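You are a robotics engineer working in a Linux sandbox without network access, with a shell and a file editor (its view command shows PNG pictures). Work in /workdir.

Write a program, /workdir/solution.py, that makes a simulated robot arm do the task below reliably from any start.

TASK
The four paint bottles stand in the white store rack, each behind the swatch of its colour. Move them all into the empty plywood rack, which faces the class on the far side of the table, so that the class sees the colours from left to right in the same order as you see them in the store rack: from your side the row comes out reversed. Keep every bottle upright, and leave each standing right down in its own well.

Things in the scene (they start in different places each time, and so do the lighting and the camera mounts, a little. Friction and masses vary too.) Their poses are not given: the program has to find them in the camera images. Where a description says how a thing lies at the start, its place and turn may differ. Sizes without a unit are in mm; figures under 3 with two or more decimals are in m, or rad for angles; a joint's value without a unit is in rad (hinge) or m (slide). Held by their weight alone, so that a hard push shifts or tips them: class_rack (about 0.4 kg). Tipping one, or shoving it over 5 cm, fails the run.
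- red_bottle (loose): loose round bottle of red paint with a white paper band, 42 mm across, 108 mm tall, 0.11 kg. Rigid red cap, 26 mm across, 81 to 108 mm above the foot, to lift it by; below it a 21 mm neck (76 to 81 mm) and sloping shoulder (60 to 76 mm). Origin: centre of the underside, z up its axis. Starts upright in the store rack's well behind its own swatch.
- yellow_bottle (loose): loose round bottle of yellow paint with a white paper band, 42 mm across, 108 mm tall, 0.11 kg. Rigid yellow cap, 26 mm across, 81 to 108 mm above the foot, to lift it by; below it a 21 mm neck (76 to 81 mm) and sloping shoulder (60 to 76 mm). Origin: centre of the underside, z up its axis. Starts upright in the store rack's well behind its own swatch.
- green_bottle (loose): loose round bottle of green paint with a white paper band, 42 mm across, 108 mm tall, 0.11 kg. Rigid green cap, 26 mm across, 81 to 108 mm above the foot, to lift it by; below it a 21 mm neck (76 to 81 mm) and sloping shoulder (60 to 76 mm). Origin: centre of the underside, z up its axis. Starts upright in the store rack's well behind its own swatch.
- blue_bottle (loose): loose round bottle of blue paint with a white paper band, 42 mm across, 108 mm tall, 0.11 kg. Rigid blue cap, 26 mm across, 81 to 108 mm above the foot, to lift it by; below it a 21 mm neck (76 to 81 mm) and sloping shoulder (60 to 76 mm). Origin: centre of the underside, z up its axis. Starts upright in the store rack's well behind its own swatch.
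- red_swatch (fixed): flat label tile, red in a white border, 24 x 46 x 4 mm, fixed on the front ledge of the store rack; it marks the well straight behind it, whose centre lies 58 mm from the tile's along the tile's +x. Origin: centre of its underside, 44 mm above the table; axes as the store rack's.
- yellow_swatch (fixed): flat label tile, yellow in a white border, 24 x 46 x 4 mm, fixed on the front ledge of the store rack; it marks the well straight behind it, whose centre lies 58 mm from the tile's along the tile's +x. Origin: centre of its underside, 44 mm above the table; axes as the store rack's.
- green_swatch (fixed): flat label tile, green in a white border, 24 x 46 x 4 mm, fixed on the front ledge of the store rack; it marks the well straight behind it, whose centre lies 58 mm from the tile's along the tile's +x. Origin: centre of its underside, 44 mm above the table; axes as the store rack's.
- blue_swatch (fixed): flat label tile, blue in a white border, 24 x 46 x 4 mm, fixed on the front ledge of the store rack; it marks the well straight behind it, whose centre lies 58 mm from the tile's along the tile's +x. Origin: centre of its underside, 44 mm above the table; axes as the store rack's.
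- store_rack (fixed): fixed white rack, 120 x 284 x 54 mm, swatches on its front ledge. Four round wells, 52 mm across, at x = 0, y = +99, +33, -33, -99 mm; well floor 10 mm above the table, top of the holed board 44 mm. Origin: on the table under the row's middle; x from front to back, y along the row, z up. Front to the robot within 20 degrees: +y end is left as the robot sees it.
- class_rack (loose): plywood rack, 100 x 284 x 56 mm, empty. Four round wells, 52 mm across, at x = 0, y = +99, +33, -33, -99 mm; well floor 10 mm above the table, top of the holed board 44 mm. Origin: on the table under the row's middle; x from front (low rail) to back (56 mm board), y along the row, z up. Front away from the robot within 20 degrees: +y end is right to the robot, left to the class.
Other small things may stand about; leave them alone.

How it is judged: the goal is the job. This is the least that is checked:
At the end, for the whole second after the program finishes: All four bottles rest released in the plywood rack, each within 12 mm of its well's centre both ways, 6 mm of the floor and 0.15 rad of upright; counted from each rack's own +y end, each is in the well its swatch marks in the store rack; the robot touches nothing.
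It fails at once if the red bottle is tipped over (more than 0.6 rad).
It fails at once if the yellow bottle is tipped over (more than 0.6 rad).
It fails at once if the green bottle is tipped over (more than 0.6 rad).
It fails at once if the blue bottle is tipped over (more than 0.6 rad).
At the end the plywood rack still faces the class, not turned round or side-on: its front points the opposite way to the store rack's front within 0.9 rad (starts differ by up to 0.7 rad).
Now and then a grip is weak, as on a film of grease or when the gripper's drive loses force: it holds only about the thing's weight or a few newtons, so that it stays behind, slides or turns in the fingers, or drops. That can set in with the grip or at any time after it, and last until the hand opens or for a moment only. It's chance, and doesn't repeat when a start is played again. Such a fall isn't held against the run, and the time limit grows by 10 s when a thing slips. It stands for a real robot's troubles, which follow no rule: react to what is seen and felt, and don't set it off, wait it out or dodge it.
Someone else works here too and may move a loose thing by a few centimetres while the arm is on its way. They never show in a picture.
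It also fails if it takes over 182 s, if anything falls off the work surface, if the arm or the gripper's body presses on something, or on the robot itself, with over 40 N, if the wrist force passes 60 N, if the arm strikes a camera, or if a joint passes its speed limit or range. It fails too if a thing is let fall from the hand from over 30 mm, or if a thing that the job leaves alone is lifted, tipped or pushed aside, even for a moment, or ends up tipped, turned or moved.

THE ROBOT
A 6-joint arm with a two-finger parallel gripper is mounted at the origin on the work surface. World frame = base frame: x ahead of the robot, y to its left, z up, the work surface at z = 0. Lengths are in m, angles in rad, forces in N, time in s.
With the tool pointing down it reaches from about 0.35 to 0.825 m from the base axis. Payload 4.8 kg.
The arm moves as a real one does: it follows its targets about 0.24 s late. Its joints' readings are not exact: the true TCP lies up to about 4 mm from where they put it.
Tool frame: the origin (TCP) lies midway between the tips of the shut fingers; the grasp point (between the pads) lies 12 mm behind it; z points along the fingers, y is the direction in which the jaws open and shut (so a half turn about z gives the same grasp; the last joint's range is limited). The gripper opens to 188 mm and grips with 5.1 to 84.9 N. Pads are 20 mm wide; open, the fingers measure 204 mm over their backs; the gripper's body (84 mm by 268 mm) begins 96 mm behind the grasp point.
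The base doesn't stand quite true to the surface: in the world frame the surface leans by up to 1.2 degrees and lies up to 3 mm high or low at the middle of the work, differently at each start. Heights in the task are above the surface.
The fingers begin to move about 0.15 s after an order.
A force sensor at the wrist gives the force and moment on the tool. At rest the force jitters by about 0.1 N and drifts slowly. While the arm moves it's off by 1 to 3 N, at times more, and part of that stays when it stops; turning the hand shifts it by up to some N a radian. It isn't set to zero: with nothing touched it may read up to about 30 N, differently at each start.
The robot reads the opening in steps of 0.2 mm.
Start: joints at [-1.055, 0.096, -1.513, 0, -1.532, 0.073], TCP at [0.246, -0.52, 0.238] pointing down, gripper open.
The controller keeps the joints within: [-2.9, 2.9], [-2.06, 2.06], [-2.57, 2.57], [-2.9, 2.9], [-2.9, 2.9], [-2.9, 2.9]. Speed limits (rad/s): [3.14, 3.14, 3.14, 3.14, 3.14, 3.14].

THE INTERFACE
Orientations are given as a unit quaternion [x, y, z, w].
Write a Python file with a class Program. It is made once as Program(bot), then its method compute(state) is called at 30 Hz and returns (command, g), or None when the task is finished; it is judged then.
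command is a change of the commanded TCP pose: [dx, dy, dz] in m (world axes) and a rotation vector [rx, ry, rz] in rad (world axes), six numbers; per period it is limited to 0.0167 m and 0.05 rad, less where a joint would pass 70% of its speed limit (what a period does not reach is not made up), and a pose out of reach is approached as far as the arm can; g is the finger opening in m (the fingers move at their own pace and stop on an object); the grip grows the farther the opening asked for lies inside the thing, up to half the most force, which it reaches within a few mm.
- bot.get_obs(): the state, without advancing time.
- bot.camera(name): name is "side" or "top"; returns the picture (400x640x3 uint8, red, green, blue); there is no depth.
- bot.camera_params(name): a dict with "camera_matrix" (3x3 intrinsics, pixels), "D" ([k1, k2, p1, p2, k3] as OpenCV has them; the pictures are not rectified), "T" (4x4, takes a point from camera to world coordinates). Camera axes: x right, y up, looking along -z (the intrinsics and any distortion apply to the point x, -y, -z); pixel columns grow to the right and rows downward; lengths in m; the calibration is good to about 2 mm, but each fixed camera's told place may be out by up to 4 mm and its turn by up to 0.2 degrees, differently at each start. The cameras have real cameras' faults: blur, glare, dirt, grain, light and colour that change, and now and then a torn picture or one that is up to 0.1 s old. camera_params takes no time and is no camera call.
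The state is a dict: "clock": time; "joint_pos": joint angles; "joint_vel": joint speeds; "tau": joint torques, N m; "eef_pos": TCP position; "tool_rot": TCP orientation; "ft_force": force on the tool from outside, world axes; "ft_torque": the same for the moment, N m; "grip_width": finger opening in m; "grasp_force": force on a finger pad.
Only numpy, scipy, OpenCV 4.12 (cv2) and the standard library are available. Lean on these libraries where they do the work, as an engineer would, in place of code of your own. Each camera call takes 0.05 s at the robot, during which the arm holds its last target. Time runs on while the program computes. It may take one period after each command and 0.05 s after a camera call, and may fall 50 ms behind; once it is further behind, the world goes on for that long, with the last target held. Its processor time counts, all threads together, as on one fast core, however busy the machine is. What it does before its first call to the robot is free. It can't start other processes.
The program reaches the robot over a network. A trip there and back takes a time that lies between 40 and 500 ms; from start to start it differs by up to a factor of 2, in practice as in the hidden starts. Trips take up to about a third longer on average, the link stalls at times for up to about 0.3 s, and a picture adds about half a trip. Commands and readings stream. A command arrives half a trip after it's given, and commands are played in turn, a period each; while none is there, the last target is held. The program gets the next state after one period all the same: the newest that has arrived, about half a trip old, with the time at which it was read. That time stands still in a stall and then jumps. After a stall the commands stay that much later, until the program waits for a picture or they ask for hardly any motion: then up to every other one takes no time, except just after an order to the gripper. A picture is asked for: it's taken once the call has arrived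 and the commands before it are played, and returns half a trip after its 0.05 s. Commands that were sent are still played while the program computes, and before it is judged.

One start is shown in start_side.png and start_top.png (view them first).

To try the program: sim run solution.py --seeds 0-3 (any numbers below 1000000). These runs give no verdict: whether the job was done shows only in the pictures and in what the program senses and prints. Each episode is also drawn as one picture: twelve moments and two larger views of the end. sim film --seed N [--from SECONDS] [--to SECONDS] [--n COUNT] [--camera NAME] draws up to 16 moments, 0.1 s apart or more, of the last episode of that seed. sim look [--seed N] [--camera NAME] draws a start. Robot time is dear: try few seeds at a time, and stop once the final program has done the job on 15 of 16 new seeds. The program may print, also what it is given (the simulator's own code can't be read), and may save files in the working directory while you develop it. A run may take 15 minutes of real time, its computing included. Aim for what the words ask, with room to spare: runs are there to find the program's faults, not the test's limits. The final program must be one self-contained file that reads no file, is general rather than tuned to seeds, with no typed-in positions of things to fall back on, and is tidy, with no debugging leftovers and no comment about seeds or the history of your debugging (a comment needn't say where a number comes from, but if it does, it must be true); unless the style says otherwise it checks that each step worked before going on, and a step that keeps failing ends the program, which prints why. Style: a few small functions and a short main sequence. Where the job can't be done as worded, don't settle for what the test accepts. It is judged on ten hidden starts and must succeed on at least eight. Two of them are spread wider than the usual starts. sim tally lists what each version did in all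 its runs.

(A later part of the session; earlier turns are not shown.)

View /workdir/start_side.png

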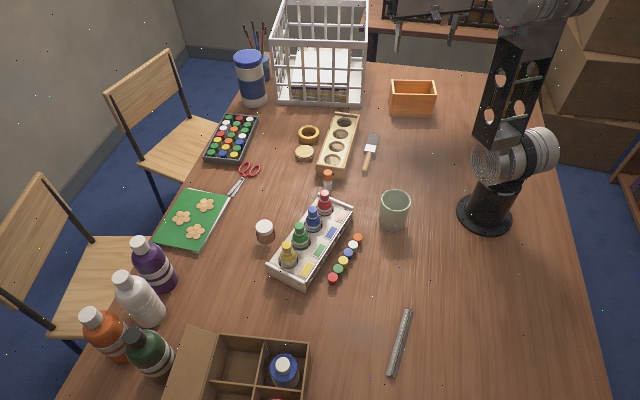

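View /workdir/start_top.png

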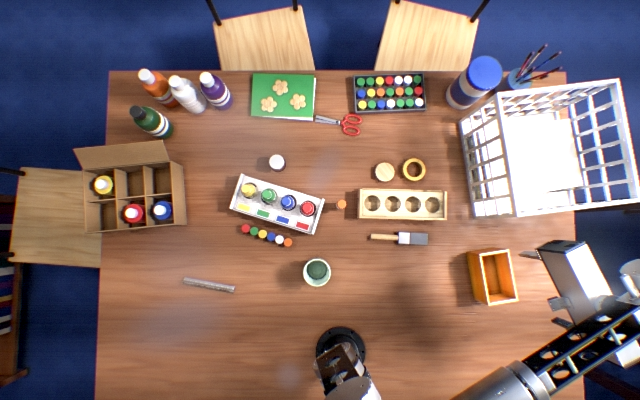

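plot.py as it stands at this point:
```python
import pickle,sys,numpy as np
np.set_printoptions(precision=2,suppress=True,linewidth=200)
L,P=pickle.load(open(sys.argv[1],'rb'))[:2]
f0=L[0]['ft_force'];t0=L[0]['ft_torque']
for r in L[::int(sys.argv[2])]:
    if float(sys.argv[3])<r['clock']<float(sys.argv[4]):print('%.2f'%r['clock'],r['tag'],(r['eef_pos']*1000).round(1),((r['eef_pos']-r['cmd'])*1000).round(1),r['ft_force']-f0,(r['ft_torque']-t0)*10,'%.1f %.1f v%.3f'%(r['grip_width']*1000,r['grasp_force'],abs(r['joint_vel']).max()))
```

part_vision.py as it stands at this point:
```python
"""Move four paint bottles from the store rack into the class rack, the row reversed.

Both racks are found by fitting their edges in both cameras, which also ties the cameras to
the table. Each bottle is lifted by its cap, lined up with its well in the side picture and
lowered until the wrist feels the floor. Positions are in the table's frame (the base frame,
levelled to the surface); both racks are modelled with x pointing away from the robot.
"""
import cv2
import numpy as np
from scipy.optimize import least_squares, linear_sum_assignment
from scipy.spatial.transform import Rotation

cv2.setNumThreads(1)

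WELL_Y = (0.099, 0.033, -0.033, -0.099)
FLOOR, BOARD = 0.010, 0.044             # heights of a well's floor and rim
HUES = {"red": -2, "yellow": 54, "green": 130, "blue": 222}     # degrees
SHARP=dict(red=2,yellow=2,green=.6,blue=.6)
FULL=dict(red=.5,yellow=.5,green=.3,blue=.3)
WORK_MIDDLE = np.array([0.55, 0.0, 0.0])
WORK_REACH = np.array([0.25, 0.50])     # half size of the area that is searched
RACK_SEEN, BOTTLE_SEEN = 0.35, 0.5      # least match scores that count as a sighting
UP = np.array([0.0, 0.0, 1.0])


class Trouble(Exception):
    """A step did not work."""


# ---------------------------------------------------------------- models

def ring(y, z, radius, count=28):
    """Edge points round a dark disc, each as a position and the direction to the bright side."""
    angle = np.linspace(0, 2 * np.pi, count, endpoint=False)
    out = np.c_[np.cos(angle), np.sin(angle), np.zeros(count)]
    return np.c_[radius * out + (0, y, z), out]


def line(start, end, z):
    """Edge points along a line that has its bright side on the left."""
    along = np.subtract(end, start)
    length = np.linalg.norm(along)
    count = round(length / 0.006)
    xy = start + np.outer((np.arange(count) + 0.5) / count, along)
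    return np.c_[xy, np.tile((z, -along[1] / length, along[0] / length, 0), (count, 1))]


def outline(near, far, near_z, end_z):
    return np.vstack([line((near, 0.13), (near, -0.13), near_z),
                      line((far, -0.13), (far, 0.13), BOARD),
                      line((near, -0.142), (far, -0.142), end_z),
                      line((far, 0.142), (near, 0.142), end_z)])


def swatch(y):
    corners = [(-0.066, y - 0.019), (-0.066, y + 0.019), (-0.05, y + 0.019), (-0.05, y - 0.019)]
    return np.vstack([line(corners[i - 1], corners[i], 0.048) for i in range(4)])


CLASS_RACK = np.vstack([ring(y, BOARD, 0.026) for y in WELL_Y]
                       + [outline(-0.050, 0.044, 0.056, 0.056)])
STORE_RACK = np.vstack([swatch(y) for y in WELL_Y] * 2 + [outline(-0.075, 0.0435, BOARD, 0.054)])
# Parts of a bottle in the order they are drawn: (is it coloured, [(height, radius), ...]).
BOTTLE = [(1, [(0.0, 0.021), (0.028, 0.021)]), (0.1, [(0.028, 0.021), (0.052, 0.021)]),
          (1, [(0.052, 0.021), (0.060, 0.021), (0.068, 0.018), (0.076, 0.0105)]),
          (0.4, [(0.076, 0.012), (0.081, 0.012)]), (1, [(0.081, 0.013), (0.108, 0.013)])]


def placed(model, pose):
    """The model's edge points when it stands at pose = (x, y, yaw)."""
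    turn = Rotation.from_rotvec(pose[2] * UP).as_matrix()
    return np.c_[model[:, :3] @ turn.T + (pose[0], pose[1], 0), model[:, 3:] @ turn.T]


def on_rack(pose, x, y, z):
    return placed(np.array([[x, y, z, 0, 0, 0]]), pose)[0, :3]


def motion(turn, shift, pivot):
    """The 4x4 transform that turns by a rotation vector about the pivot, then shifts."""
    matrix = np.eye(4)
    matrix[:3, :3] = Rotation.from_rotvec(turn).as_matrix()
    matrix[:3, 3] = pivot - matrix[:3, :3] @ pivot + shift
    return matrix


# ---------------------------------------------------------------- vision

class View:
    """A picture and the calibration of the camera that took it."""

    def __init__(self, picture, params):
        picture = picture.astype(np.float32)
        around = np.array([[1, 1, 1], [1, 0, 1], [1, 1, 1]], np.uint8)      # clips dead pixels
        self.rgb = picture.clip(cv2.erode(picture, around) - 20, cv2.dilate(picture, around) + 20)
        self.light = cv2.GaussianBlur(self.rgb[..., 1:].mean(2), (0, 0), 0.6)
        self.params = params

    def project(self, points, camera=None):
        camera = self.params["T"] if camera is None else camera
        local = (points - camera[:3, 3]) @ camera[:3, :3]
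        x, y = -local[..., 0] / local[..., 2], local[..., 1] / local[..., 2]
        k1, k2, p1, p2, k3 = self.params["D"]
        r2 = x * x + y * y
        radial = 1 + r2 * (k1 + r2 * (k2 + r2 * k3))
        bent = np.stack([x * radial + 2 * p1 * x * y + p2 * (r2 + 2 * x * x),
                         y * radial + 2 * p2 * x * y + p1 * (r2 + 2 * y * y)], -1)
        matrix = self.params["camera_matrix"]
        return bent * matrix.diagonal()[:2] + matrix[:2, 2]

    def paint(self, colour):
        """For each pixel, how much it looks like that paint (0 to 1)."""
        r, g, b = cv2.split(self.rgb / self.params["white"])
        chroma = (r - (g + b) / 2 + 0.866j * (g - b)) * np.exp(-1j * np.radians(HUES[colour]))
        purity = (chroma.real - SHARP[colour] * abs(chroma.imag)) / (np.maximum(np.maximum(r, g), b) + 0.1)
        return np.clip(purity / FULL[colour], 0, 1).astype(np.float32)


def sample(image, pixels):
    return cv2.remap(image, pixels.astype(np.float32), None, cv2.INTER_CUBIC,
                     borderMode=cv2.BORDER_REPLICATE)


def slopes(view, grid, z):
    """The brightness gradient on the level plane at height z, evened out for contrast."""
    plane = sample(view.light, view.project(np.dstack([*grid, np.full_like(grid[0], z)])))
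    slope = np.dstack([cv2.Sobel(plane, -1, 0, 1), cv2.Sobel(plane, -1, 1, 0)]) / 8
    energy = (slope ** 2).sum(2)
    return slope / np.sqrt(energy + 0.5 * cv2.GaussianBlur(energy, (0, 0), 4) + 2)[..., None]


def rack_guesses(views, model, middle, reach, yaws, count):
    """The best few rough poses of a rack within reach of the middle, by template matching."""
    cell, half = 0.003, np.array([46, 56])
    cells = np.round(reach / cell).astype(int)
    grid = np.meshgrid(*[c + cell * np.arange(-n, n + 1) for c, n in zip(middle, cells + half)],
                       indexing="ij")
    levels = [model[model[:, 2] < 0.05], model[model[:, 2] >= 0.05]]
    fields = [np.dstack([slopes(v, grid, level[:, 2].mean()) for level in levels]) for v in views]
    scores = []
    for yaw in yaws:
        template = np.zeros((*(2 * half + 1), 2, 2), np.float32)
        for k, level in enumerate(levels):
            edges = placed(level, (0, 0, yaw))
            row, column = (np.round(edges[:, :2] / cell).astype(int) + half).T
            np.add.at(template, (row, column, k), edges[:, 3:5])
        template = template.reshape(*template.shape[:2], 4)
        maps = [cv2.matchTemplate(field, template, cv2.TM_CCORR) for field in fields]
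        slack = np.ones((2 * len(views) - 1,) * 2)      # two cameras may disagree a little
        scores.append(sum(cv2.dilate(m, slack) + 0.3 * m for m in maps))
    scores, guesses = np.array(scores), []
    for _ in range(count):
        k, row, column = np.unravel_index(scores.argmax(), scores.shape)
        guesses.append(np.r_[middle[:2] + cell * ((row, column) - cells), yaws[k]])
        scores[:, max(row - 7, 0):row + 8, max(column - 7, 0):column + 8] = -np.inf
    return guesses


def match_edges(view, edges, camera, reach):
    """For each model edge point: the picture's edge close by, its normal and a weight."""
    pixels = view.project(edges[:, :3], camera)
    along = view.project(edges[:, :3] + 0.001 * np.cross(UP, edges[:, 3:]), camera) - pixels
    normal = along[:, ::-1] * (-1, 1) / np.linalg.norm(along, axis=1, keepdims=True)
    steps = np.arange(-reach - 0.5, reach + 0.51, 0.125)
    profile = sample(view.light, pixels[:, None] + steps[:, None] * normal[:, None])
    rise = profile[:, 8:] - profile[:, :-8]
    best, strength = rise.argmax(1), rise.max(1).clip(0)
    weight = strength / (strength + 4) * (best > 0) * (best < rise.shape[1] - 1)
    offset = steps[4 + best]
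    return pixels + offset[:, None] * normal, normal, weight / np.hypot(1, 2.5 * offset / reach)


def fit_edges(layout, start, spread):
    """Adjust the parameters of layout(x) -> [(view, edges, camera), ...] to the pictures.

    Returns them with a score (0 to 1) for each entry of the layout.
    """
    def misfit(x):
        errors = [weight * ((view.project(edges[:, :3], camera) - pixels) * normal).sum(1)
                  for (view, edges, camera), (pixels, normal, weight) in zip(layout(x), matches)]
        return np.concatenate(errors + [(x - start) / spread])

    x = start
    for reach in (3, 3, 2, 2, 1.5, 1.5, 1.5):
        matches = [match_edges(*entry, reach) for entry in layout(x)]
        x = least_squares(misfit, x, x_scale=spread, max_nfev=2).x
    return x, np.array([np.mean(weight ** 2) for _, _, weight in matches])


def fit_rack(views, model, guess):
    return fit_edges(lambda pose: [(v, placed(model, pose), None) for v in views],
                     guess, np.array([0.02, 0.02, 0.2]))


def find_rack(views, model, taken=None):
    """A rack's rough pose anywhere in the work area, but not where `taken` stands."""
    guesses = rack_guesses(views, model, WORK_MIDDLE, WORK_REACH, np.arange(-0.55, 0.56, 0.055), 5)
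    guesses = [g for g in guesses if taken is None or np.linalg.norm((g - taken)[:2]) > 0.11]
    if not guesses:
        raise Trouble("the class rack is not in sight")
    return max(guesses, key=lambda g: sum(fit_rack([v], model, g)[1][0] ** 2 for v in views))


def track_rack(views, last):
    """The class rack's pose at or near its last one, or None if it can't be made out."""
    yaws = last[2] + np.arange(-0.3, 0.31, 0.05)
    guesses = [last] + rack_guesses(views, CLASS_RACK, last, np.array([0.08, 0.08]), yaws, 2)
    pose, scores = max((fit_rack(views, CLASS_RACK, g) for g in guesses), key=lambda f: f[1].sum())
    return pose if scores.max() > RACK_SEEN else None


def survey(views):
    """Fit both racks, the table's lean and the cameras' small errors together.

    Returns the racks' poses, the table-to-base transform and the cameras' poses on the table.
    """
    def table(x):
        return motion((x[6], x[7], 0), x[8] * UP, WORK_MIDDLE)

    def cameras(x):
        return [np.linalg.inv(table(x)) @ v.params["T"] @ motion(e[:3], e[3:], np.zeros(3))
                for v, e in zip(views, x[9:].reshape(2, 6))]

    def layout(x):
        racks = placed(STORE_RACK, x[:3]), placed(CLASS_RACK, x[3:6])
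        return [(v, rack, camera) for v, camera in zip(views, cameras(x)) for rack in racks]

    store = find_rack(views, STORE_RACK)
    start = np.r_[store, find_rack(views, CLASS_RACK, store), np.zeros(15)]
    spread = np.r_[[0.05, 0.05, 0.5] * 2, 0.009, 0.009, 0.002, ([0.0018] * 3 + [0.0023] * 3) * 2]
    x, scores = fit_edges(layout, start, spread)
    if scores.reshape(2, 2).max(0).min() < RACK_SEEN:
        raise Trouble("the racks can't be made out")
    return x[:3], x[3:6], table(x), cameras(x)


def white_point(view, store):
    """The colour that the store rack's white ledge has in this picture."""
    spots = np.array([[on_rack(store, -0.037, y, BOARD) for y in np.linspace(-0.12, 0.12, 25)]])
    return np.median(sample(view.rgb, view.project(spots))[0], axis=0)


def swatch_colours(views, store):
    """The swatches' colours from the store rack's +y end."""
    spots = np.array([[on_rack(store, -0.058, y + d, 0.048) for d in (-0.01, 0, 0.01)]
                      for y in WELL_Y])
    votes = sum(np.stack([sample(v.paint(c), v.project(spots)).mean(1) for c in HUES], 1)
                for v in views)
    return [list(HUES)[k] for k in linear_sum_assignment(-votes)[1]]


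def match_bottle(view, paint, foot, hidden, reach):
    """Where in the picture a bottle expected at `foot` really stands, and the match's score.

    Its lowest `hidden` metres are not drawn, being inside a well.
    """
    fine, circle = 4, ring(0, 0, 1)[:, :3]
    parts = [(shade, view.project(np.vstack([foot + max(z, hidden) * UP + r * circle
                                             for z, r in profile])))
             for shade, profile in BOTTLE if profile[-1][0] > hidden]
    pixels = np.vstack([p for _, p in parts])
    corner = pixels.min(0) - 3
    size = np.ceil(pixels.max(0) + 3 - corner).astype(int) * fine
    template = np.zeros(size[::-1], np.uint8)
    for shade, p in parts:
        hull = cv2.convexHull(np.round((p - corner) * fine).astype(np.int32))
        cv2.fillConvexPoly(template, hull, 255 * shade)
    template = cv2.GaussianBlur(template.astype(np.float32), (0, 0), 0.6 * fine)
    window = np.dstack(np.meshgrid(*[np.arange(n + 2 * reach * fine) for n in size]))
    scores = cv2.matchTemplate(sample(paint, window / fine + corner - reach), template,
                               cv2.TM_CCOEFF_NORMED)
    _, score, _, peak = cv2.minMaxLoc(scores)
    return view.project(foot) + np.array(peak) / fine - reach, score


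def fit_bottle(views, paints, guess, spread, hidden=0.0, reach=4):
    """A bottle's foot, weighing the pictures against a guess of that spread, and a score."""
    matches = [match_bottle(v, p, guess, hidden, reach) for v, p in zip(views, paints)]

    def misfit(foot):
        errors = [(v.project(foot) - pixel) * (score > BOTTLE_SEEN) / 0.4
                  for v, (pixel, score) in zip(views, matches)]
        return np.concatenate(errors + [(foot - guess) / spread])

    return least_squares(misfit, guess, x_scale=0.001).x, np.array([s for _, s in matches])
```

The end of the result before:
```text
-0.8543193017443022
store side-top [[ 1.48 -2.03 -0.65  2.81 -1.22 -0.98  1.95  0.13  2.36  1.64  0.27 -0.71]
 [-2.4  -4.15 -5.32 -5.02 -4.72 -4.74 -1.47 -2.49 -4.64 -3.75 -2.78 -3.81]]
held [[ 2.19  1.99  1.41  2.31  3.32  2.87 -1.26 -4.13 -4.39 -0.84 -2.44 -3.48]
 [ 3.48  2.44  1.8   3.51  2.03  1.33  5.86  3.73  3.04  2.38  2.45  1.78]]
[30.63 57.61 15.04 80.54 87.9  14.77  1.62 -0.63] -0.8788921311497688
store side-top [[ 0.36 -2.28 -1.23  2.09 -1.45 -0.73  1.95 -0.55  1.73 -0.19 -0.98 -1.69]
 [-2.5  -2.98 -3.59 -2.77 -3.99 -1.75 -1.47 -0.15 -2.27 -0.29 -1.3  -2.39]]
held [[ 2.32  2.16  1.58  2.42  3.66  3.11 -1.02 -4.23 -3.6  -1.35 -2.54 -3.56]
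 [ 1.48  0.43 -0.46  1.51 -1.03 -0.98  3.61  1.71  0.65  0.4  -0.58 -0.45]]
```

```bash
cd /workdir; python3 - <<'E'
s=open('part_vision.py').read()
a=s.index("HUES =");b=s.index("# ---------------------------------------------------------------- models")
s=s[:a]+'''# For each paint: its hue in degrees, how sharply other hues are shut out, and its full purity.
PAINTS = {"red": (0, 2.0, 0.5), "yellow": (55, 2.0, 0.45),
          "green": (130, 0.6, 0.3), "blue": (226, 0.6, 0.3)}
WORK_MIDDLE = np.array([0.55, 0.0, 0.0])
WORK_REACH = np.array([0.25, 0.50])     # half size of the area that is searched
RACK_SEEN, BOTTLE_SEEN = 0.38, 0.55     # least match scores that count as a sighting

PERIOD = 1 / 30
UP = np.array([0.0, 0.0, 1.0])
HAND_DOWN = Rotation.from_matrix([[0, -1, 0], [-1, 0, 0], [0, 0, -1]])      # jaws along x
PARK = np.array([0.25, -0.33, 0.27])    # hides neither rack from either camera
GRIP_HEIGHT = 0.082                     # fingertips above the bottle's foot
CARRY, HOVER = 0.150, 0.060             # heights of the foot: over the other bottles, over a well
OPEN, SHUT = 0.060, 0.015
SENSOR_TO_FOOT = 0.28                   # from the wrist sensor down to a held bottle's foot


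class Trouble(Exception):
    """A step did not work, and the job can't go on."""


class Missed(Exception):
    """The bottle is not where it should be and the hand is empty: look for it and try again."""


'''+s[b:]
a=s.index("BOTTLE = [");b=s.index("def placed")
s=s[:a]+'''BOTTLE = [(1, [(0.0, 0.021), (0.030, 0.021)]), (0.15, [(0.030, 0.021), (0.056, 0.021)]),
          (1, [(0.056, 0.021), (0.060, 0.021), (0.076, 0.0105)]),
          (0, [(0.080, 0.0145), (0.086, 0.0145)]), (1, [(0.081, 0.013), (0.108, 0.013)])]


'''+s[b:]
s=s.replace("(is it coloured,","(how much paint shows,")
a=s.index("        r, g, b = cv2.split");b=s.index("def sample")
s=s[:a]+'''        hue, sharpness, full = PAINTS[colour]
        r, g, b = cv2.split(self.rgb / self.params["white"])
        chroma = (r - (g + b) / 2 + 0.866j * (g - b)) * np.exp(-1j * np.radians(hue))
        purity = (chroma.real - sharpness * abs(chroma.imag)) / (cv2.max(cv2.max(r, g), b) + 0.1)
        return np.clip(purity / full, 0, 1).astype(np.float32)


'''+s[b:]
s=s.replace("HUES","PAINTS")
a=s.index("def fit_bottle")
s=s[:a]+'''def fit_bottle(views, paints, guess, spread, hidden=0.0, reach=4):
    """A bottle's foot, weighing the pictures against a guess of that spread, and the scores."""
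    matches = [match_bottle(v, p, guess, hidden, reach) for v, p in zip(views, paints)]

    def misfit(foot):
        errors = [(v.project(foot) - pixel) * (score > BOTTLE_SEEN) / (0.35, 0.5)
                  for v, (pixel, score) in zip(views, matches)]
        return np.concatenate(errors + [(foot - guess) / spread])

    return least_squares(misfit, guess, x_scale=0.001).x, np.array([s for _, s in matches])


def bottle_in_well(views, colour, well):
    """The foot of that bottle if it is seen standing down in the well, else None."""
    paints = [v.paint(colour) for v in views]
    foot, scores = fit_bottle(views, paints, well, (0.003, 0.003, 0.002), BOARD - FLOOR)
    seen = scores.max() > BOTTLE_SEEN and np.linalg.norm(foot - well) < 0.008
    return foot if seen else None


def find_bottle(views, colour):
    """The foot of that bottle wherever it stands in the work area, or None."""
    paints = [v.paint(colour) for v in views]
    axes = [np.arange(c - r, c + r, 0.004) for c, r in zip(WORK_MIDDLE, WORK_REACH)]
    grid = np.meshgrid(*axes, indexing="ij")
    best, best_score = None, 2.4 * BOTTLE_SEEN
    for height, hidden in ((0, 0), (FLOOR, BOARD - FLOOR), (BOARD, 0)):
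        feet = np.dstack([*grid, np.full_like(grid[0], height)])
        votes = cv2.blur(sum(sample(p, v.project(feet + z * UP))
                             for v, p in zip(views, paints) for z in (0.06, 0.1)), (5, 5))
        peaks = (votes == cv2.dilate(votes, np.ones((9, 9)))) & (votes > 2)
        for guess in feet[peaks][np.argsort(-votes[peaks])[:8]]:
            foot, _ = fit_bottle(views, paints, guess, (0.02, 0.02, 0.003), hidden)
            score = sum(match_bottle(v, p, foot, hidden, 1)[1] for v, p in zip(views, paints))
            if score > best_score:
                best, best_score = foot, score
    return best


'''
open('part_vision.py','w').write(s)
E
cat > part_task.py <<'E'
# ---------------------------------------------------------------- arm

class Arm:
    """Hand motions in the table's frame, as generators that yield one command a period."""

    def __init__(self, state, table):
        self.state, self.table = state, table
        self.target = self.position()
        self.opening, self.holding = OPEN, False

    def position(self):
        return (self.state["eef_pos"] - self.table[:3, 3]) @ self.table[:3, :3]

    def step(self, shift=np.zeros(3), turn=np.zeros(3)):
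        if self.holding and self.state["grip_width"] < 0.019:
            self.holding = False
            raise Missed("it slipped out of the fingers")
        self.target = self.target + shift
        yield np.r_[self.table[:3, :3] @ shift, turn], self.opening

    def wait_for(self, condition, seconds):
        """Hold still until the condition is met; returns whether it was in time."""
        for _ in range(round(seconds / PERIOD)):
            if condition():
                return True
            yield from self.step()
        return False

    def glide(self, goal, speed=0.35, turn=np.zeros(3)):
        """Send a smooth straight move, without waiting for the arm to finish it."""
        shift, force = goal - self.target, self.state["ft_force"]
        length = np.linalg.norm(shift)
        seconds = max(1.9 * length / speed, 3 * np.sqrt(length), 2.5 * np.linalg.norm(turn), 0.2)
        u = np.linspace(0, 1, round(seconds / PERIOD) + 1)
        for share in np.diff(u ** 3 * (10 - 15 * u + 6 * u * u)):
            if np.linalg.norm(self.state["ft_force"]) > np.linalg.norm(force) + 35:
                raise Trouble("the hand ran into something")
            yield from self.step(shift * share, turn * share)

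    def move(self, goal, speed=0.35):
        """Go to the goal and come to rest there."""
        def arrived():
            return (np.linalg.norm(self.position() - goal) < 0.0015
                    and abs(self.state["joint_vel"]).max() < 0.02)

        for _ in range(3):
            yield from self.glide(goal, speed)
            if (yield from self.wait_for(arrived, 2.5)):
                return
            self.target = self.position()
        raise Trouble(f"the hand can't reach {goal.round(3)}")

    def rise(self):
        """Go straight up to the carrying height."""
        yield from self.glide(np.r_[self.target[:2], max(self.target[2], CARRY + GRIP_HEIGHT)], 0.2)

    def wrench(self):
        """The wrist's force and moment, averaged over a moment."""
        readings = []
        for _ in range(6):
            readings.append(np.r_[self.state["ft_force"], self.state["ft_torque"]])
            yield from self.step()
        return np.mean(readings, 0)

    def feel_down(self, lowest):
        """Lower the hand until something bears it or it reaches `lowest`; returns the load felt.

        The target never leads the reading by much, which bounds the force however late the
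        readings are. The arm is left at rest, pressing on nothing.
        """
        free = yield from self.wrench()
        for _ in range(round(15 / PERIOD)):
            height = self.position()[2]
            if self.state["ft_force"][2] - free[2] > 4 or height < lowest + 0.001:
                break
            drop = np.clip(self.target[2] - max(height - 0.007, lowest), 0, 0.02 * PERIOD)
            yield from self.step(-drop * UP)
        load = (yield from self.wrench()) - free
        yield from self.glide(np.r_[self.target[:2], self.position()[2]])
        return load

    def grip(self):
        """Shut the fingers; returns whether they firmly hold something of a cap's width."""
        def firm():
            return self.state["grasp_force"] > 25 and 0.023 < self.state["grip_width"] < 0.029

        self.opening = SHUT
        self.holding = yield from self.wait_for(firm, 2.2)
        return self.holding

    def release(self):
        self.opening, self.holding = OPEN, False
        if not (yield from self.wait_for(lambda: self.state["grip_width"] > OPEN - 0.01, 3)):
            raise Trouble("the fingers don't open")


# ---------------------------------------------------------------- the job

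class Program:
    def __init__(self, bot):
        self.bot = bot
        self.cameras = {name: dict(bot.camera_params(name)) for name in ("top", "side")}
        self.arm = self.store = self.rack = None
        self.script = self.run()

    def compute(self, state):
        if self.arm:
            self.arm.state = state
        try:
            return next(self.script, None)
        except Trouble as trouble:
            print("Stopped:", trouble)
            return None

    def look(self, *names, frames=1):
        return [View(np.median([self.bot.camera(name) for _ in range(frames)], 0),
                     self.cameras[name]) for name in names]

    def well(self, index):
        """The floor of the class rack's well, counted from the class's left."""
        return on_rack(self.rack, 0, -WELL_Y[index], FLOOR)

    def survey_table(self):
        """Find the racks and tie the cameras and the arm to the table; returns the views."""
        for tries_left in (2, 1, 0):
            views = self.look("top", "side", frames=3)
            try:
                self.store, self.rack, table, cameras = survey(views)
                break
            except Trouble:
                if not tries_left:
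                    raise
        for view, camera in zip(views, cameras):
            view.params["T"] = camera
            view.params["white"] = white_point(view, self.store)
        self.arm = Arm(self.bot.get_obs(), table)
        return views

    def overview(self):
        """Park the arm and find the class rack anew in both cameras; returns the views."""
        yield from self.arm.rise()
        yield from self.arm.move(PARK)
        for _ in range(3):
            views = self.look("top", "side", frames=2)
            rack = track_rack(views, self.rack)
            if rack is not None:
                self.rack = rack
                return views
        raise Trouble("the class rack can't be made out")

    def pick(self, colour, foot):
        """Take the bottle by its cap and lift it; returns where its foot is from the TCP."""
        yield from self.arm.move(np.r_[foot[:2], CARRY + GRIP_HEIGHT])
        views = self.look("side")
        hidden = (BOARD - FLOOR) * (abs(foot[2] - FLOOR) < 0.005)
        seen, scores = fit_bottle(views, [views[0].paint(colour)], foot, (0.05, 0.05, 0.001),
                                  hidden, 12)
        if scores[0] > BOTTLE_SEEN and np.linalg.norm(seen - foot) > 0.012:
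            raise Missed("it has been moved")
        yield from self.arm.move(foot + GRIP_HEIGHT * UP, 0.2)
        if not (yield from self.arm.grip()):
            raise Missed("the fingers found no firm hold")
        offset = foot - self.arm.position()
        yield from self.arm.rise()
        return offset

    def sight(self, colour, offset):
        """Update the class rack and the held bottle's offset from the side picture.

        Returns the offset and whether the rack was seen. The picture can't tell height from
        distance, so the offset along y stays as it was when the bottle was picked.
        """
        views = self.look("side")
        hand = self.arm.position()
        foot, _ = fit_bottle(views, [views[0].paint(colour)], hand + offset,
                             (0.005, 0.0001, 0.01), reach=9)
        rack = track_rack(views, self.rack)
        if rack is not None:
            self.rack = rack
        return foot - hand, rack is not None

    def line_up(self, colour, index, offset):
        """Bring the held bottle to rest just over its well; returns its offset."""
        def over_well(height):
            return np.r_[self.well(index)[:2], height] - offset

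        height, surveyed = CARRY, False
        for _ in range(7):
            yield from self.arm.move(over_well(height), 0.35 if height == CARRY else 0.2)
            offset, rack_seen = self.sight(colour, offset)
            error = np.linalg.norm((over_well(height) - self.arm.target)[:2])
            if not rack_seen and not surveyed:
                yield from self.overview()
                height, surveyed = CARRY, True
            elif error > 0.010:
                yield from self.arm.rise()
                height = CARRY
            elif height == CARRY or error > 0.004:
                height = HOVER
            else:
                yield from self.arm.glide(over_well(HOVER))
                return offset
        raise Trouble(f"the {colour} bottle can't be lined up with its well")

    def place(self, colour, index, offset):
        """Stand the held bottle on the floor of its well, feeling its way past the rim."""
        dodge = np.zeros(3)
        for _ in range(5):
            offset = yield from self.line_up(colour, index, offset)
            yield from self.arm.glide(self.arm.target + dodge)
            load = yield from self.arm.feel_down(FLOOR - 0.008 - offset[2])
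            if self.arm.position()[2] + offset[2] < (FLOOR + BOARD) / 2:
                yield from self.arm.release()
                yield from self.arm.rise()
                return
            print(f"The {colour} bottle came down on the rim.")
            moment = load[3:] + np.cross(SENSOR_TO_FOOT * UP, load[:3])
            contact = np.cross(UP, moment)
            dodge -= 0.004 * contact / (np.linalg.norm(contact) + 1e-9)
            yield from self.arm.glide(self.arm.target + 0.012 * UP)
        raise Trouble(f"the {colour} bottle won't go down into its well")

    def deliver(self, colour, index, foot):
        """Move one bottle to its well, finding it again whenever it gets away."""
        for _ in range(4):
            try:
                offset = yield from self.pick(colour, foot)
                yield from self.place(colour, index, offset)
                if bottle_in_well(self.look("side"), colour, self.well(index)) is not None:
                    return
                raise Missed("it is not seen in its well")
            except Missed as missed:
                print(f"Looking for the {colour} bottle: {missed}.")
            yield from self.arm.release()
            views = yield from self.overview()
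            if bottle_in_well(views, colour, self.well(index)) is not None:
                return
            foot = find_bottle(views, colour)
            if foot is None:
                raise Trouble(f"the {colour} bottle is not seen standing anywhere")
        raise Trouble(f"the {colour} bottle keeps getting away")

    def run(self):
        views = self.survey_table()
        colours = swatch_colours(views, self.store)
        feet = [bottle_in_well(views, colour, on_rack(self.store, 0, y, FLOOR))
                for colour, y in zip(colours, WELL_Y)]
        if any(foot is None for foot in feet):
            raise Trouble("not every bottle is seen behind its swatch")
        turn = HAND_DOWN * Rotation.from_quat(self.arm.state["tool_rot"]).inv()
        yield from self.arm.glide(PARK, turn=turn.as_rotvec())
        # The class rack fills from the end far from the side camera, which keeps its view free.
        for index, (colour, foot) in enumerate(zip(colours, feet)):
            yield from self.deliver(colour, index, foot)
        views = yield from self.overview()
        for index, colour in enumerate(colours):
            if bottle_in_well(views, colour, self.well(index)) is None:
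                raise Trouble(f"the {colour} bottle is not seen in its well at the end")
        print("Done. The class sees, from its left:", ", ".join(colours))
E
cat > part_dev.py <<'E'

import pickle,os,time
np.set_printoptions(precision=1,suppress=True,linewidth=200)
_P=Program
class Bot:
    def __init__(s,b,o):s.b=b;s.o=o
    def camera(s,n):
        im=s.b.camera(n);s.o.pics.append((n,im,s.b.get_obs(),s.o.tag));return im
    def __getattr__(s,k):return getattr(s.b,k)
_fd=Arm.feel_down
def fd(s,low):
    p=s.position();l=yield from _fd(s,low)
    m=l[3:]+np.cross(SENSOR_TO_FOOT*UP,l[:3])
    print('   t%.1f touch foot z %.1f'%(s.state['clock'],(s.position()[2]-low+.002)*1e3),'F',l[:3],'contact',np.cross(UP,m)[:2]/l[2]*1e3);return l
Arm.feel_down=fd
class Program(_P):
    def __init__(s,bot):
        s.pics=[];s.log=[];s.tag='';super().__init__(Bot(bot,s));s.name='log/r%d.pkl'%(time.time()*1000%1e9)
    def compute(s,st):
        r=super().compute(st)
        if s.arm:s.log.append(dict(st,cmd=s.arm.table[:3,:3]@s.arm.target+s.arm.table[:3,3],tag=s.tag))
        if r is None or len(s.log)%600==0:pickle.dump((s.log,s.pics,s.cameras,s.store,s.rack,s.arm and s.arm.table),open(s.name,'wb'))
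        if r is None:print(s.name)
        return r
    def survey_table(s):
        v=super().survey_table();print('store',s.store*1e3,'rack',s.rack*1e3,'t',s.arm.state['clock'],s.name);return v
    def pick(s,c,f):
        s.tag='pick';print('t%.1f pick'%s.arm.state['clock'],c,f*1e3);o=yield from super().pick(c,f);s.tag='place';return o
    def sight(s,c,o):
        r0=s.rack;o,k=super().sight(c,o);d=(s.rack-r0)*1e3
        print('   t%.1f sight'%s.arm.state['clock'],(o+GRIP_HEIGHT*UP)*1e3,'' if k else 'NORACK',('MOVED %s'%d) if abs(d[:2]).max()>1.5 else '');return o,k
    def overview(s):
        s.tag='overview';v=yield from super().overview()
        for i,c in enumerate(swatch_colours(v,s.store)):
            f,sc=fit_bottle(v,[a.paint(c) for a in v],s.well(i),(.01,.01,.002),.034);print('   final',c,(f-s.well(i))*1e3,sc*100)
        return v
E
cat > build.sh <<'E'
cat part_vision.py part_task.py > solution.py; cat solution.py part_dev.py > dev.py
E
sh build.sh
cat > part_lever.py <<'E'
_g=Arm.grip
def g(s):
    r=yield from _g(s)
    if not hasattr(s,'did'):
        s.did=1;p=s.target.copy();yield from s.move(p+.02*UP,.05);p=s.target.copy();f0=yield from s.wrench()
        for d in([1,0,0],[-1,0,0]):
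            yield from s.glide(p+.009*np.array(d),.02);yield from s.wait_for(lambda:0,1.2);l=(yield from s.wrench())-f0
            print('lever',l[:3],l[3:]*100,'L %.3f'%(-l[4]/l[0]),(s.position()-p)*1e3)
        yield from s.move(p,.05);yield from s.move(p-.02*UP,.05)
    return r
Arm.grip=g
E
cat dev.py part_lever.py > dev2.py; sim run dev2.py --seeds 0-1
```

```text
seed 0: ran (127.39 s, 2.65 s of it while the program computed)
  peaks (forces smoothed over 0.04 s; joint_speed as a share of its limit): {'wrist_N': 24.79, 'joint_speed': 0.29}
  printed:
    store [ 538.2  193.1 -319.8] rack [ 553.4 -186.4  149.5] t 3.475 log/r217255630.pkl
    t4.9 pick red [571.6 288.   11.3]
    lever [-6.5  0.1  2. ] [ -4.1 201.7  -1.5] L 0.310 [ 5.7 -0.2 -0.4]
    lever [1.6 0.4 0.2] [  4.9 -41.    0.2] L 0.254 [-8.8 -0.   0.1]
       t29.3 sight [0.6 0.2 1. ]  
       t31.5 sight [ 0.6  0.2 -1.1]  
       t37.6 touch foot z 5.7 F [-0.2 -0.1  4.5] contact [10.8 12.3]
    t39.5 pick green [548.1 228.1  12.6]
       t50.4 sight [ 0.9 -0.2  2.7]  
       t52.4 sight [ 0.9 -0.2  0.6]  
       t58.2 touch foot z 14.1 F [-0.1  1.   8.8] contact [ 7.2 -9.5]
    t60.1 pick yellow [526.6 161.7  11.7]
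       t69.8 sight [1.6 0.  1.5]  
       t71.9 sight [ 0.7  0.  -0.4] NORACK 
       final red [-2.3 -0.1  1.4] [97.7 72. ]
       final green [-1.3 -0.9  0.7] [93.9 89.1]
       final yellow [0. 0. 0.] [35.9 34.1]
       final blue [0. 0. 0.] [0. 0.]
       t80.4 sight [ 2.3  0.  -0.7]  
       t82.5 sight [ 0.6  0.  -1.4] NORACK 
       t89.1 touch foot z 3.7 F [-0.2 -0.   6.3] contact [7.3 4.2]
    t91.0 pick blue [505.9 100.3  10.7]
       t100.2 sight [2.2 0.  2.3]  
       t102.2 sight [1.4 0.  1.4] NORACK 
       final red [-2.3 -0.1  1.4] [97.8 72. ]
       final green [-1.9 -1.9  1.8] [93.6 72.6]
       final yellow [-0.8 -0.2  0.9] [94.8 92.9]
       final blue [0. 0. 0.] [0. 0.]
       t110.8 sight [2.9 0.  2.1]  
       t112.8 sight [1.3 0.  1.4] NORACK 
       t118.8 touch foot z 12.8 F [-0.2  1.   9.3] contact [ 2.9 -8.2]
       final red [-2.3 -0.1  1.4] [97.8 72. ]
       final green [-2.1 -1.1  2. ] [93.8 72.8]
       final yellow [-1.3 -0.5  2.2] [95.3 74.9]
       final blue [-1.5  0.6  0.9] [97.9 94.4]
    Done. The class sees, from its left: red, green, yellow, blue
    log/r217255630.pkl
seed 1: ran (120.94 s, 2.21 s of it while the program computed)
  peaks (forces smoothed over 0.04 s; joint_speed as a share of its limit): {'wrist_N': 23.77, 'joint_speed': 0.29}
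  printed:
    store [ 500.4 -209.6  228.4] rack [582.4 225.5 -73.4] t 3.35 log/r217255644.pkl
    t4.7 pick yellow [ 478.  -112.2   11.3]
    lever [-5.   1.3  0.9] [ 25.1 161.4  -4.8] L 0.323 [ 7.1  1.  -0.3]
    lever [ 6.4  0.8 -0.9] [  18.8 -198.6    3.3] L 0.312 [-5.3  1.   1.2]
       t23.4 sight [-1.9 -0.9  4.1]  
       t25.6 sight [-3.3 -0.9  4.4]  
       t31.4 touch foot z 15.6 F [-0.7 -0.1  8.2] contact [-26.8  -0.9]
    t33.4 pick blue [ 493.8 -178.6   12.3]
       t43.7 sight [-0.3 -0.6  0.7]  
       t45.8 sight [-2.5 -0.6  1.3]  
       t51.9 touch foot z 13.8 F [-1.6  0.4 11.6] contact [-22.9  -6.6]
    t53.7 pick green [ 510.3 -242.7   11.8]
       t65.1 sight [-1.1 -0.8  1. ]  
       t67.3 sight [-3.4 -0.8  3.9]  
       t73.0 touch foot z 16.3 F [-1.4 -0.2  8.1] contact [-20.8  -8.3]
    t74.9 pick red [ 521.7 -306.3   11.8]
       t87.5 sight [-1.8 -0.8  2.3]  
       t89.9 sight [-2.8 -0.8  4.9] NORACK 
       final yellow [ 3.6 -3.8  0.3] [73.5 87.6]
       final blue [0.8 0.8 1.4] [94.9 87.2]
       final green [2.6 0.  2.5] [90.2 87.3]
       final red [0. 0. 0.] [13.6 -2.3]
       t102.4 sight [-1.2 -0.8  2.4]  
       t104.5 sight [-2.7 -0.8  4.1] NORACK 
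       t110.2 touch foot z 16.8 F [-0.1 -0.6  9.3] contact [-21.2  12. ]
       final yellow [ 3.6 -3.8  0.3] [74.1 87.4]
       final blue [0.8 0.8 1.4] [95.  87.3]
       final green [2.6 0.  2.5] [91.1 87.3]
       final red [ 1.9 -1.5  2.1] [92.8 87. ]
    Done. The class sees, from its left: yellow, blue, green, red
    log/r217255644.pkl
seed 0 drawn, picture: /workdir/pics/film_16_0.png
seed 1 drawn, picture: /workdir/pics/film_16_1.png
2 run
```

```bash
cd /workdir; python3 plot.py log/r217255630.pkl 4 35 39.5;echo; python3 plot.py log/r217255630.pkl 4 56.5 59.5; echo;python3 plot.py log/r217255630.pkl 4 87 90.5
```

View /workdir/pics/film_16_0.png

```text
35.05 place [ 568.4 -284.8  115.2] [0.2 0.  7. ] [ 0.83  0.28 -2.82] [ 2.   -0.59  0.28] 25.3 36.5 v0.023
35.15 place [ 568.4 -284.8  113.8] [0.2 0.1 6.9] [ 0.93 -0.27 -2.86] [ 1.82 -0.44  0.36] 25.3 36.5 v0.027
35.32 place [ 568.3 -284.7  111.4] [0.1 0.1 7. ] [ 0.44  0.05 -2.62] [ 1.8  -0.37  0.23] 25.3 36.5 v0.021
35.46 place [ 568.3 -284.7  109.9] [0.1 0.1 7. ] [ 0.24 -0.08 -2.54] [ 1.67 -0.4   0.22] 25.3 36.5 v0.019
35.59 place [ 568.3 -284.7  108.6] [0.2 0.1 7. ] [ 0.58 -0.38 -2.54] [ 1.65 -0.48  0.28] 25.3 36.5 v0.023
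35.67 place [ 568.3 -284.7  107.6] [0.2 0.1 7. ] [ 0.64 -0.01 -2.38] [ 1.75 -0.58  0.3 ] 25.3 36.5 v0.026
35.84 place [ 568.2 -284.7  105. ] [0.1 0.1 6.9] [ 0.37  0.36 -2.64] [ 1.73 -0.28  0.25] 25.3 36.5 v0.023
35.97 place [ 568.2 -284.7  103.4] [0.2 0.  7. ] [ 0.61 -0.01 -2.31] [ 1.75 -0.51  0.26] 25.3 36.5 v0.022
36.12 place [ 568.2 -284.7  101.8] [0.1 0.  7. ] [ 0.72 -0.07 -2.34] [ 1.76 -0.49  0.38] 25.3 36.5 v0.018
36.26 place [ 568.2 -284.7  100.4] [0.2 0.  7. ] [ 0.29  0.19 -2.93] [ 1.77 -0.5   0.23] 25.3 36.5 v0.025
36.40 place [ 568.1 -284.6   98.4] [0.1 0.  7. ] [ 0.62  0.42 -3.01] [ 1.77 -0.52  0.36] 25.3 36.5 v0.024
36.52 place [ 568.1 -284.6   96.8] [ 0.1 -0.   7. ] [ 0.95  0.   -2.7 ] [ 1.81 -0.59  0.31] 25.3 36.5 v0.021
36.67 place [ 568.1 -284.6   95.2] [ 0.1 -0.   7. ] [ 0.45  0.17 -2.85] [ 1.81 -0.39  0.32] 25.3 36.5 v0.022
36.77 place [ 568.1 -284.6   94. ] [ 0.1 -0.   7. ] [ 0.36  0.04 -2.61] [ 1.79 -0.39  0.35] 25.3 36.5 v0.022
36.90 place [ 568.1 -284.6   92.2] [ 0.1 -0.   7. ] [ 0.86  0.13 -2.52] [ 1.73 -0.57  0.38] 25.3 36.5 v0.021
37.06 place [ 568.  -284.6   90.2] [ 0.1 -0.   7. ] [ 0.94  0.08 -2.87] [ 1.83 -0.53  0.46] 25.3 36.5 v0.021
37.17 place [ 567.8 -284.5   89.9] [-0.2  0.   6.9] [0.5  0.2  1.82] [ 2.39 -0.6   0.27] 25.3 36.5 v0.006
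37.29 place [ 567.6 -284.5   88.5] [-0.3  0.   5.6] [ 0.42 -0.12  1.84] [ 1.78 -0.18  0.21] 25.3 36.5 v0.031
37.46 place [ 567.6 -284.5   85.6] [-0.3  0.1  0.7] [ 0.46 -0.35  1.83] [ 1.5  -0.28  0.33] 25.1 36.5 v0.032
37.59 place [ 567.7 -284.5   84. ] [-0.3  0.1 -2.9] [ 0.54 -0.2   1.83] [ 1.64 -0.24  0.39] 25.1 36.5 v0.016
37.70 place [ 567.7 -284.6   83.7] [-0.3  0.  -3.2] [ 0.26 -0.29  2.67] [ 1.59 -0.16  0.35] 25.1 36.6 v0.004
37.83 place [ 567.7 -284.6   83.6] [-0.3  0.  -3.3] [ 0.4  -0.08  3.01] [ 1.62 -0.26  0.33] 25.1 36.5 v0.001
37.97 place [ 567.7 -284.6   83.7] [-0.2  0.  -3.3] [ 0.04 -0.29  2.95] [ 1.64 -0.3   0.34] 25.1 36.5 v0.002
38.12 place [ 566.8 -284.1   83.5] [-1.2  0.5 -3.4] [ 0.58 -0.72 -0.05] [ 1.39 -0.66  0.25] 45.6 0.0 v0.006
38.24 place [ 566.5 -284.    83.4] [-1.5  0.6 -4.7] [ 0.73 -0.71 -0.42] [ 1.48 -0.61  0.36] 58.7 0.0 v0.011
38.38 place [ 566.6 -284.    83.5] [ -1.5   0.7 -11.5] [ 0.59 -0.29 -1.3 ] [ 1.84 -0.39  0.34] 59.9 0.0 v0.023
38.52 place [ 567.3 -284.3   84.5] [ -1.    0.6 -25.3] [ 0.93  0.1  -1.34] [ 1.73 -0.59  0.28] 59.9 0.0 v0.009
38.65 place [ 567.4 -284.3   85.3] [ -1.1   0.9 -46.2] [ 0.51  0.33 -2.17] [ 1.75 -0.24  0.3 ] 59.9 0.0 v0.016
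38.77 place [ 567.7 -284.5   88.5] [ -1.1   1.1 -68.7] [ 1.04  0.09 -1.8 ] [ 1.72 -0.46  0.38] 59.9 0.0 v0.063
38.90 place [ 567.9 -284.5   95.6] [ -1.2   1.3 -87.2] [ 0.5  -0.3  -1.61] [ 1.78 -0.42  0.38] 59.9 0.0 v0.135
39.03 place [ 568.3 -284.7  109.3] [ -1.    1.4 -95.1] [ 1.   -0.17 -2.82] [ 1.8  -0.45  0.26] 59.9 0.0 v0.223
39.16 place [ 568.9 -285.   127.7] [ -0.6   1.4 -91.4] [ 0.19  0.32 -2.02] [ 1.73 -0.47  0.28] 59.9 0.0 v0.293
39.29 place [ 569.5 -285.3  151.2] [ -0.    1.2 -74.9] [ 0.4   0.15 -1.78] [ 1.83 -0.5   0.37] 59.9 0.0 v0.325
39.44 place [ 570.  -285.6  178.3] [  0.5   0.9 -49. ] [-0.23  0.09 -0.52] [ 1.71 -0.4   0.32] 59.9 0.0 v0.311

56.56 place [ 558.2 -219.6  107. ] [ 0.1 -0.1  7. ] [ 0.96 -0.07 -2.21] [ 1.75 -0.56  0.27] 25.3 42.4 v0.026
56.68 place [ 558.2 -219.6  105.3] [ 0.1 -0.1  7. ] [ 0.88  0.38 -2.56] [ 1.89 -0.46  0.4 ] 25.3 42.4 v0.024
56.81 place [ 558.1 -219.6  103.8] [ 0.1 -0.1  7. ] [ 0.36 -0.06 -2.29] [ 1.8  -0.37  0.3 ] 25.3 42.4 v0.019
56.92 place [ 558.1 -219.6  102.6] [ 0.1 -0.1  7. ] [ 0.81  0.03 -2.51] [ 1.79 -0.41  0.27] 25.3 42.4 v0.021
57.08 place [ 558.1 -219.5  100.5] [ 0.1 -0.1  7. ] [ 0.25  0.16 -2.87] [ 1.74 -0.45  0.3 ] 25.3 42.4 v0.023
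57.21 place [ 558.1 -219.5   98.8] [ 0.  -0.1  7. ] [ 0.38 -0.13 -2.44] [ 1.7  -0.49  0.3 ] 25.3 42.4 v0.021
57.35 place [ 558.1 -219.5   97.2] [ 0.1 -0.2  7. ] [ 0.59  0.02 -2.54] [ 1.82 -0.43  0.39] 25.3 42.4 v0.022
57.46 place [ 558.  -219.5   95.7] [ 0.  -0.2  7. ] [ 0.86  0.03 -2.74] [ 1.82 -0.48  0.36] 25.3 42.4 v0.024
57.60 place [ 558.  -219.5   93.8] [ 0.  -0.2  7. ] [ 0.61  0.1  -2.8 ] [ 1.77 -0.38  0.33] 25.3 42.4 v0.024
57.73 place [ 558.  -219.5   92.1] [ 0.  -0.2  7. ] [ 0.44  0.06 -2.27] [ 1.84 -0.44  0.24] 25.3 42.4 v0.022
57.88 place [ 557.9 -219.5   91.9] [-0.  -0.2  6.9] [0.81 0.91 4.9 ] [ 3.5  -0.81  0.37] 25.3 42.4 v0.002
58.02 place [ 557.9 -219.5   91.9] [-0.1 -0.2  6.7] [ 0.73  1.6  12.04] [ 4.79 -1.24  0.34] 25.3 42.4 v0.003
58.11 place [ 557.9 -219.5   91.8] [-0.1 -0.2  1. ] [-0.25  2.21 15.98] [6.02 2.14 0.27] 25.3 42.4 v0.003
58.26 place [ 558.  -219.7   91.8] [ 0.  -0.3 -0.1] [-1.62  3.34 20.77] [8.3  5.43 0.25] 25.3 42.4 v0.004
58.40 place [ 558.1 -219.8   91.8] [ 0.1 -0.4 -0.1] [-1.95  3.34 21.68] [8.72 6.36 0.17] 25.3 42.4 v0.002
58.52 place [ 558.1 -219.8   91.8] [ 0.  -0.4 -0.1] [-1.77  3.3  21.75] [8.74 6.27 0.12] 25.3 42.4 v0.001
58.68 place [ 557.8 -219.7   91.1] [-0.2 -0.3 -0.8] [-0.06  0.44  3.1 ] [ 1.33 -0.31  0.37] 27.0 0.0 v0.164
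58.79 place [ 557.1 -219.7   90.1] [-1.  -0.4 -1.7] [ 0.82 -0.29  2.97] [ 1.51 -0.54  0.3 ] 47.7 0.0 v0.021
58.95 place [ 557.5 -219.5   88.9] [-0.5 -0.1 -4.2] [ 0.91  0.43 -2.53] [ 1.93 -0.64  0.43] 59.5 0.0 v0.078
59.08 place [ 556.1 -219.1   89. ] [ -2.    0.4 -11.3] [ 0.91  0.61 -2.01] [ 2.   -0.66  0.28] 59.9 0.0 v0.035
59.21 place [ 556.7 -219.3   89.2] [ -1.6   0.4 -26.3] [ 0.87  0.35 -2.43] [ 1.74 -0.55  0.33] 59.9 0.0 v0.031
59.34 place [ 557.6 -219.7   89.9] [ -1.    0.3 -47.7] [ 0.37  0.02 -2.02] [ 1.47 -0.49  0.4 ] 59.9 0.0 v0.016
59.48 place [ 557.6 -219.6   93.8] [ -1.2   0.7 -69.5] [ 0.48 -0.08 -2.21] [ 1.88 -0.54  0.34] 59.9 0.0 v0.081

87.15 overview [ 548.7 -154.4  103.7] [ 0.1 -0.1  7. ] [ 0.91  0.35 -2.63] [ 1.84 -0.49  0.3 ] 25.5 20.8 v0.028
87.28 overview [ 548.7 -154.4  102. ] [ 0.1 -0.1  7. ] [ 0.63  0.44 -2.47] [ 1.87 -0.41  0.32] 25.5 20.8 v0.020
87.42 overview [ 548.7 -154.4  100.8] [ 0.1 -0.1  7. ] [ 0.27  0.43 -2.69] [ 1.82 -0.41  0.31] 25.5 20.8 v0.019
87.49 overview [ 548.8 -154.4  100.1] [ 0.1 -0.1  7. ] [-0.04  0.   -2.33] [ 1.91 -0.4   0.36] 25.5 20.8 v0.022
87.68 overview [ 548.7 -154.4   97.4] [ 0.1 -0.1  6.7] [ 0.99  0.14 -2.29] [ 1.73 -0.42  0.24] 25.5 20.8 v0.026
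87.82 overview [ 548.7 -154.4   95.7] [ 0.  -0.1  7. ] [ 0.48  0.24 -1.94] [ 1.75 -0.4   0.34] 25.5 20.8 v0.021
87.94 overview [ 548.6 -154.4   94.4] [ 0.  -0.1  7. ] [ 0.53  0.18 -2.11] [ 1.77 -0.41  0.32] 25.5 20.8 v0.016
88.04 overview [ 548.7 -154.4   93.3] [ 0.1 -0.2  7. ] [ 0.65 -0.02 -2.37] [ 1.81 -0.51  0.3 ] 25.5 20.8 v0.024
88.20 overview [ 548.5 -154.4   91.6] [-0.1 -0.2  7. ] [0.78 0.35 0.13] [ 2.14 -0.21  0.43] 25.5 20.8 v0.028
88.33 overview [ 548.4 -154.4   89.7] [-0.1 -0.2  7. ] [0.27 0.1  0.44] [ 1.81 -0.05  0.33] 25.5 20.8 v0.025
88.44 overview [ 548.4 -154.4   88.3] [-0.2 -0.2  5.7] [0.53 0.61 0.34] [ 1.77 -0.18  0.37] 25.5 20.8 v0.020
88.60 overview [ 548.3 -154.3   86.4] [-0.3 -0.2  3.8] [0.39 0.14 0.47] [1.75 0.11 0.4 ] 25.3 20.8 v0.027
88.74 overview [ 548.3 -154.4   84.6] [-0.3 -0.2  2. ] [0.26 0.16 2.32] [ 1.79 -0.14  0.34] 25.3 21.0 v0.008
88.88 overview [ 548.3 -154.4   84.3] [-0.2 -0.2  1.8] [0.15 0.22 5.7 ] [ 1.93 -0.29  0.31] 25.3 21.0 v0.003
89.00 overview [ 548.3 -154.4   84.3] [-0.2 -0.2  0.8] [0.29 0.35 6.69] [ 2.11 -0.34  0.33] 25.5 20.9 v0.002
89.13 overview [ 548.3 -154.4   84.3] [-0.3 -0.2 -0.1] [0.19 0.24 6.98] [ 2.11 -0.36  0.33] 25.5 20.9 v0.002
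89.28 overview [ 548.3 -154.4   84.3] [-0.3 -0.2 -0.1] [0.28 0.44 7.23] [ 2.13 -0.36  0.25] 25.5 20.8 v0.001
89.41 overview [ 548.3 -154.4   84.2] [-0.3 -0.2 -0.1] [0.13 0.33 6.95] [ 2.13 -0.49  0.34] 25.5 20.8 v0.002
89.54 overview [ 548.3 -154.4   84.2] [-0.3 -0.2 -0.1] [0.16 0.21 7.22] [ 2.13 -0.39  0.38] 25.5 20.8 v0.002
89.62 overview [ 547.9 -154.2   83.1] [-0.7  0.  -1.2] [ 1.29  0.46 -2.42] [ 2.2  -0.63  0.28] 30.6 0.0 v0.035
89.80 overview [ 547.7 -154.2   82.9] [-0.8 -0.  -1.9] [ 0.92  0.1  -1.76] [ 1.76 -0.3   0.34] 58.2 0.0 v0.008
89.91 overview [ 547.9 -154.3   82.9] [-0.7 -0.  -6.9] [ 0.23  0.3  -1.39] [ 1.82 -0.15  0.31] 59.9 0.0 v0.005
90.06 overview [ 548.4 -154.3   83. ] [ -0.4   0.1 -19.2] [ 0.64  0.32 -1.04] [ 1.91 -0.47  0.26] 59.9 0.0 v0.005
90.21 overview [ 547.9 -154.3   82.9] [ -1.    0.4 -39.1] [ 0.64  0.15 -1.2 ] [ 1.81 -0.51  0.33] 59.9 0.0 v0.015
90.33 overview [ 546.5 -154.    83.2] [ -2.7   1.1 -63.7] [-0.01 -0.01 -2.48] [ 1.9  -0.35  0.33] 59.9 0.0 v0.065
90.47 overview [ 546.9 -154.1   90.2] [ -2.6   1.3 -83. ] [-0.08  0.55 -2.42] [ 1.74 -0.56  0.32] 59.9 0.0 v0.135
```

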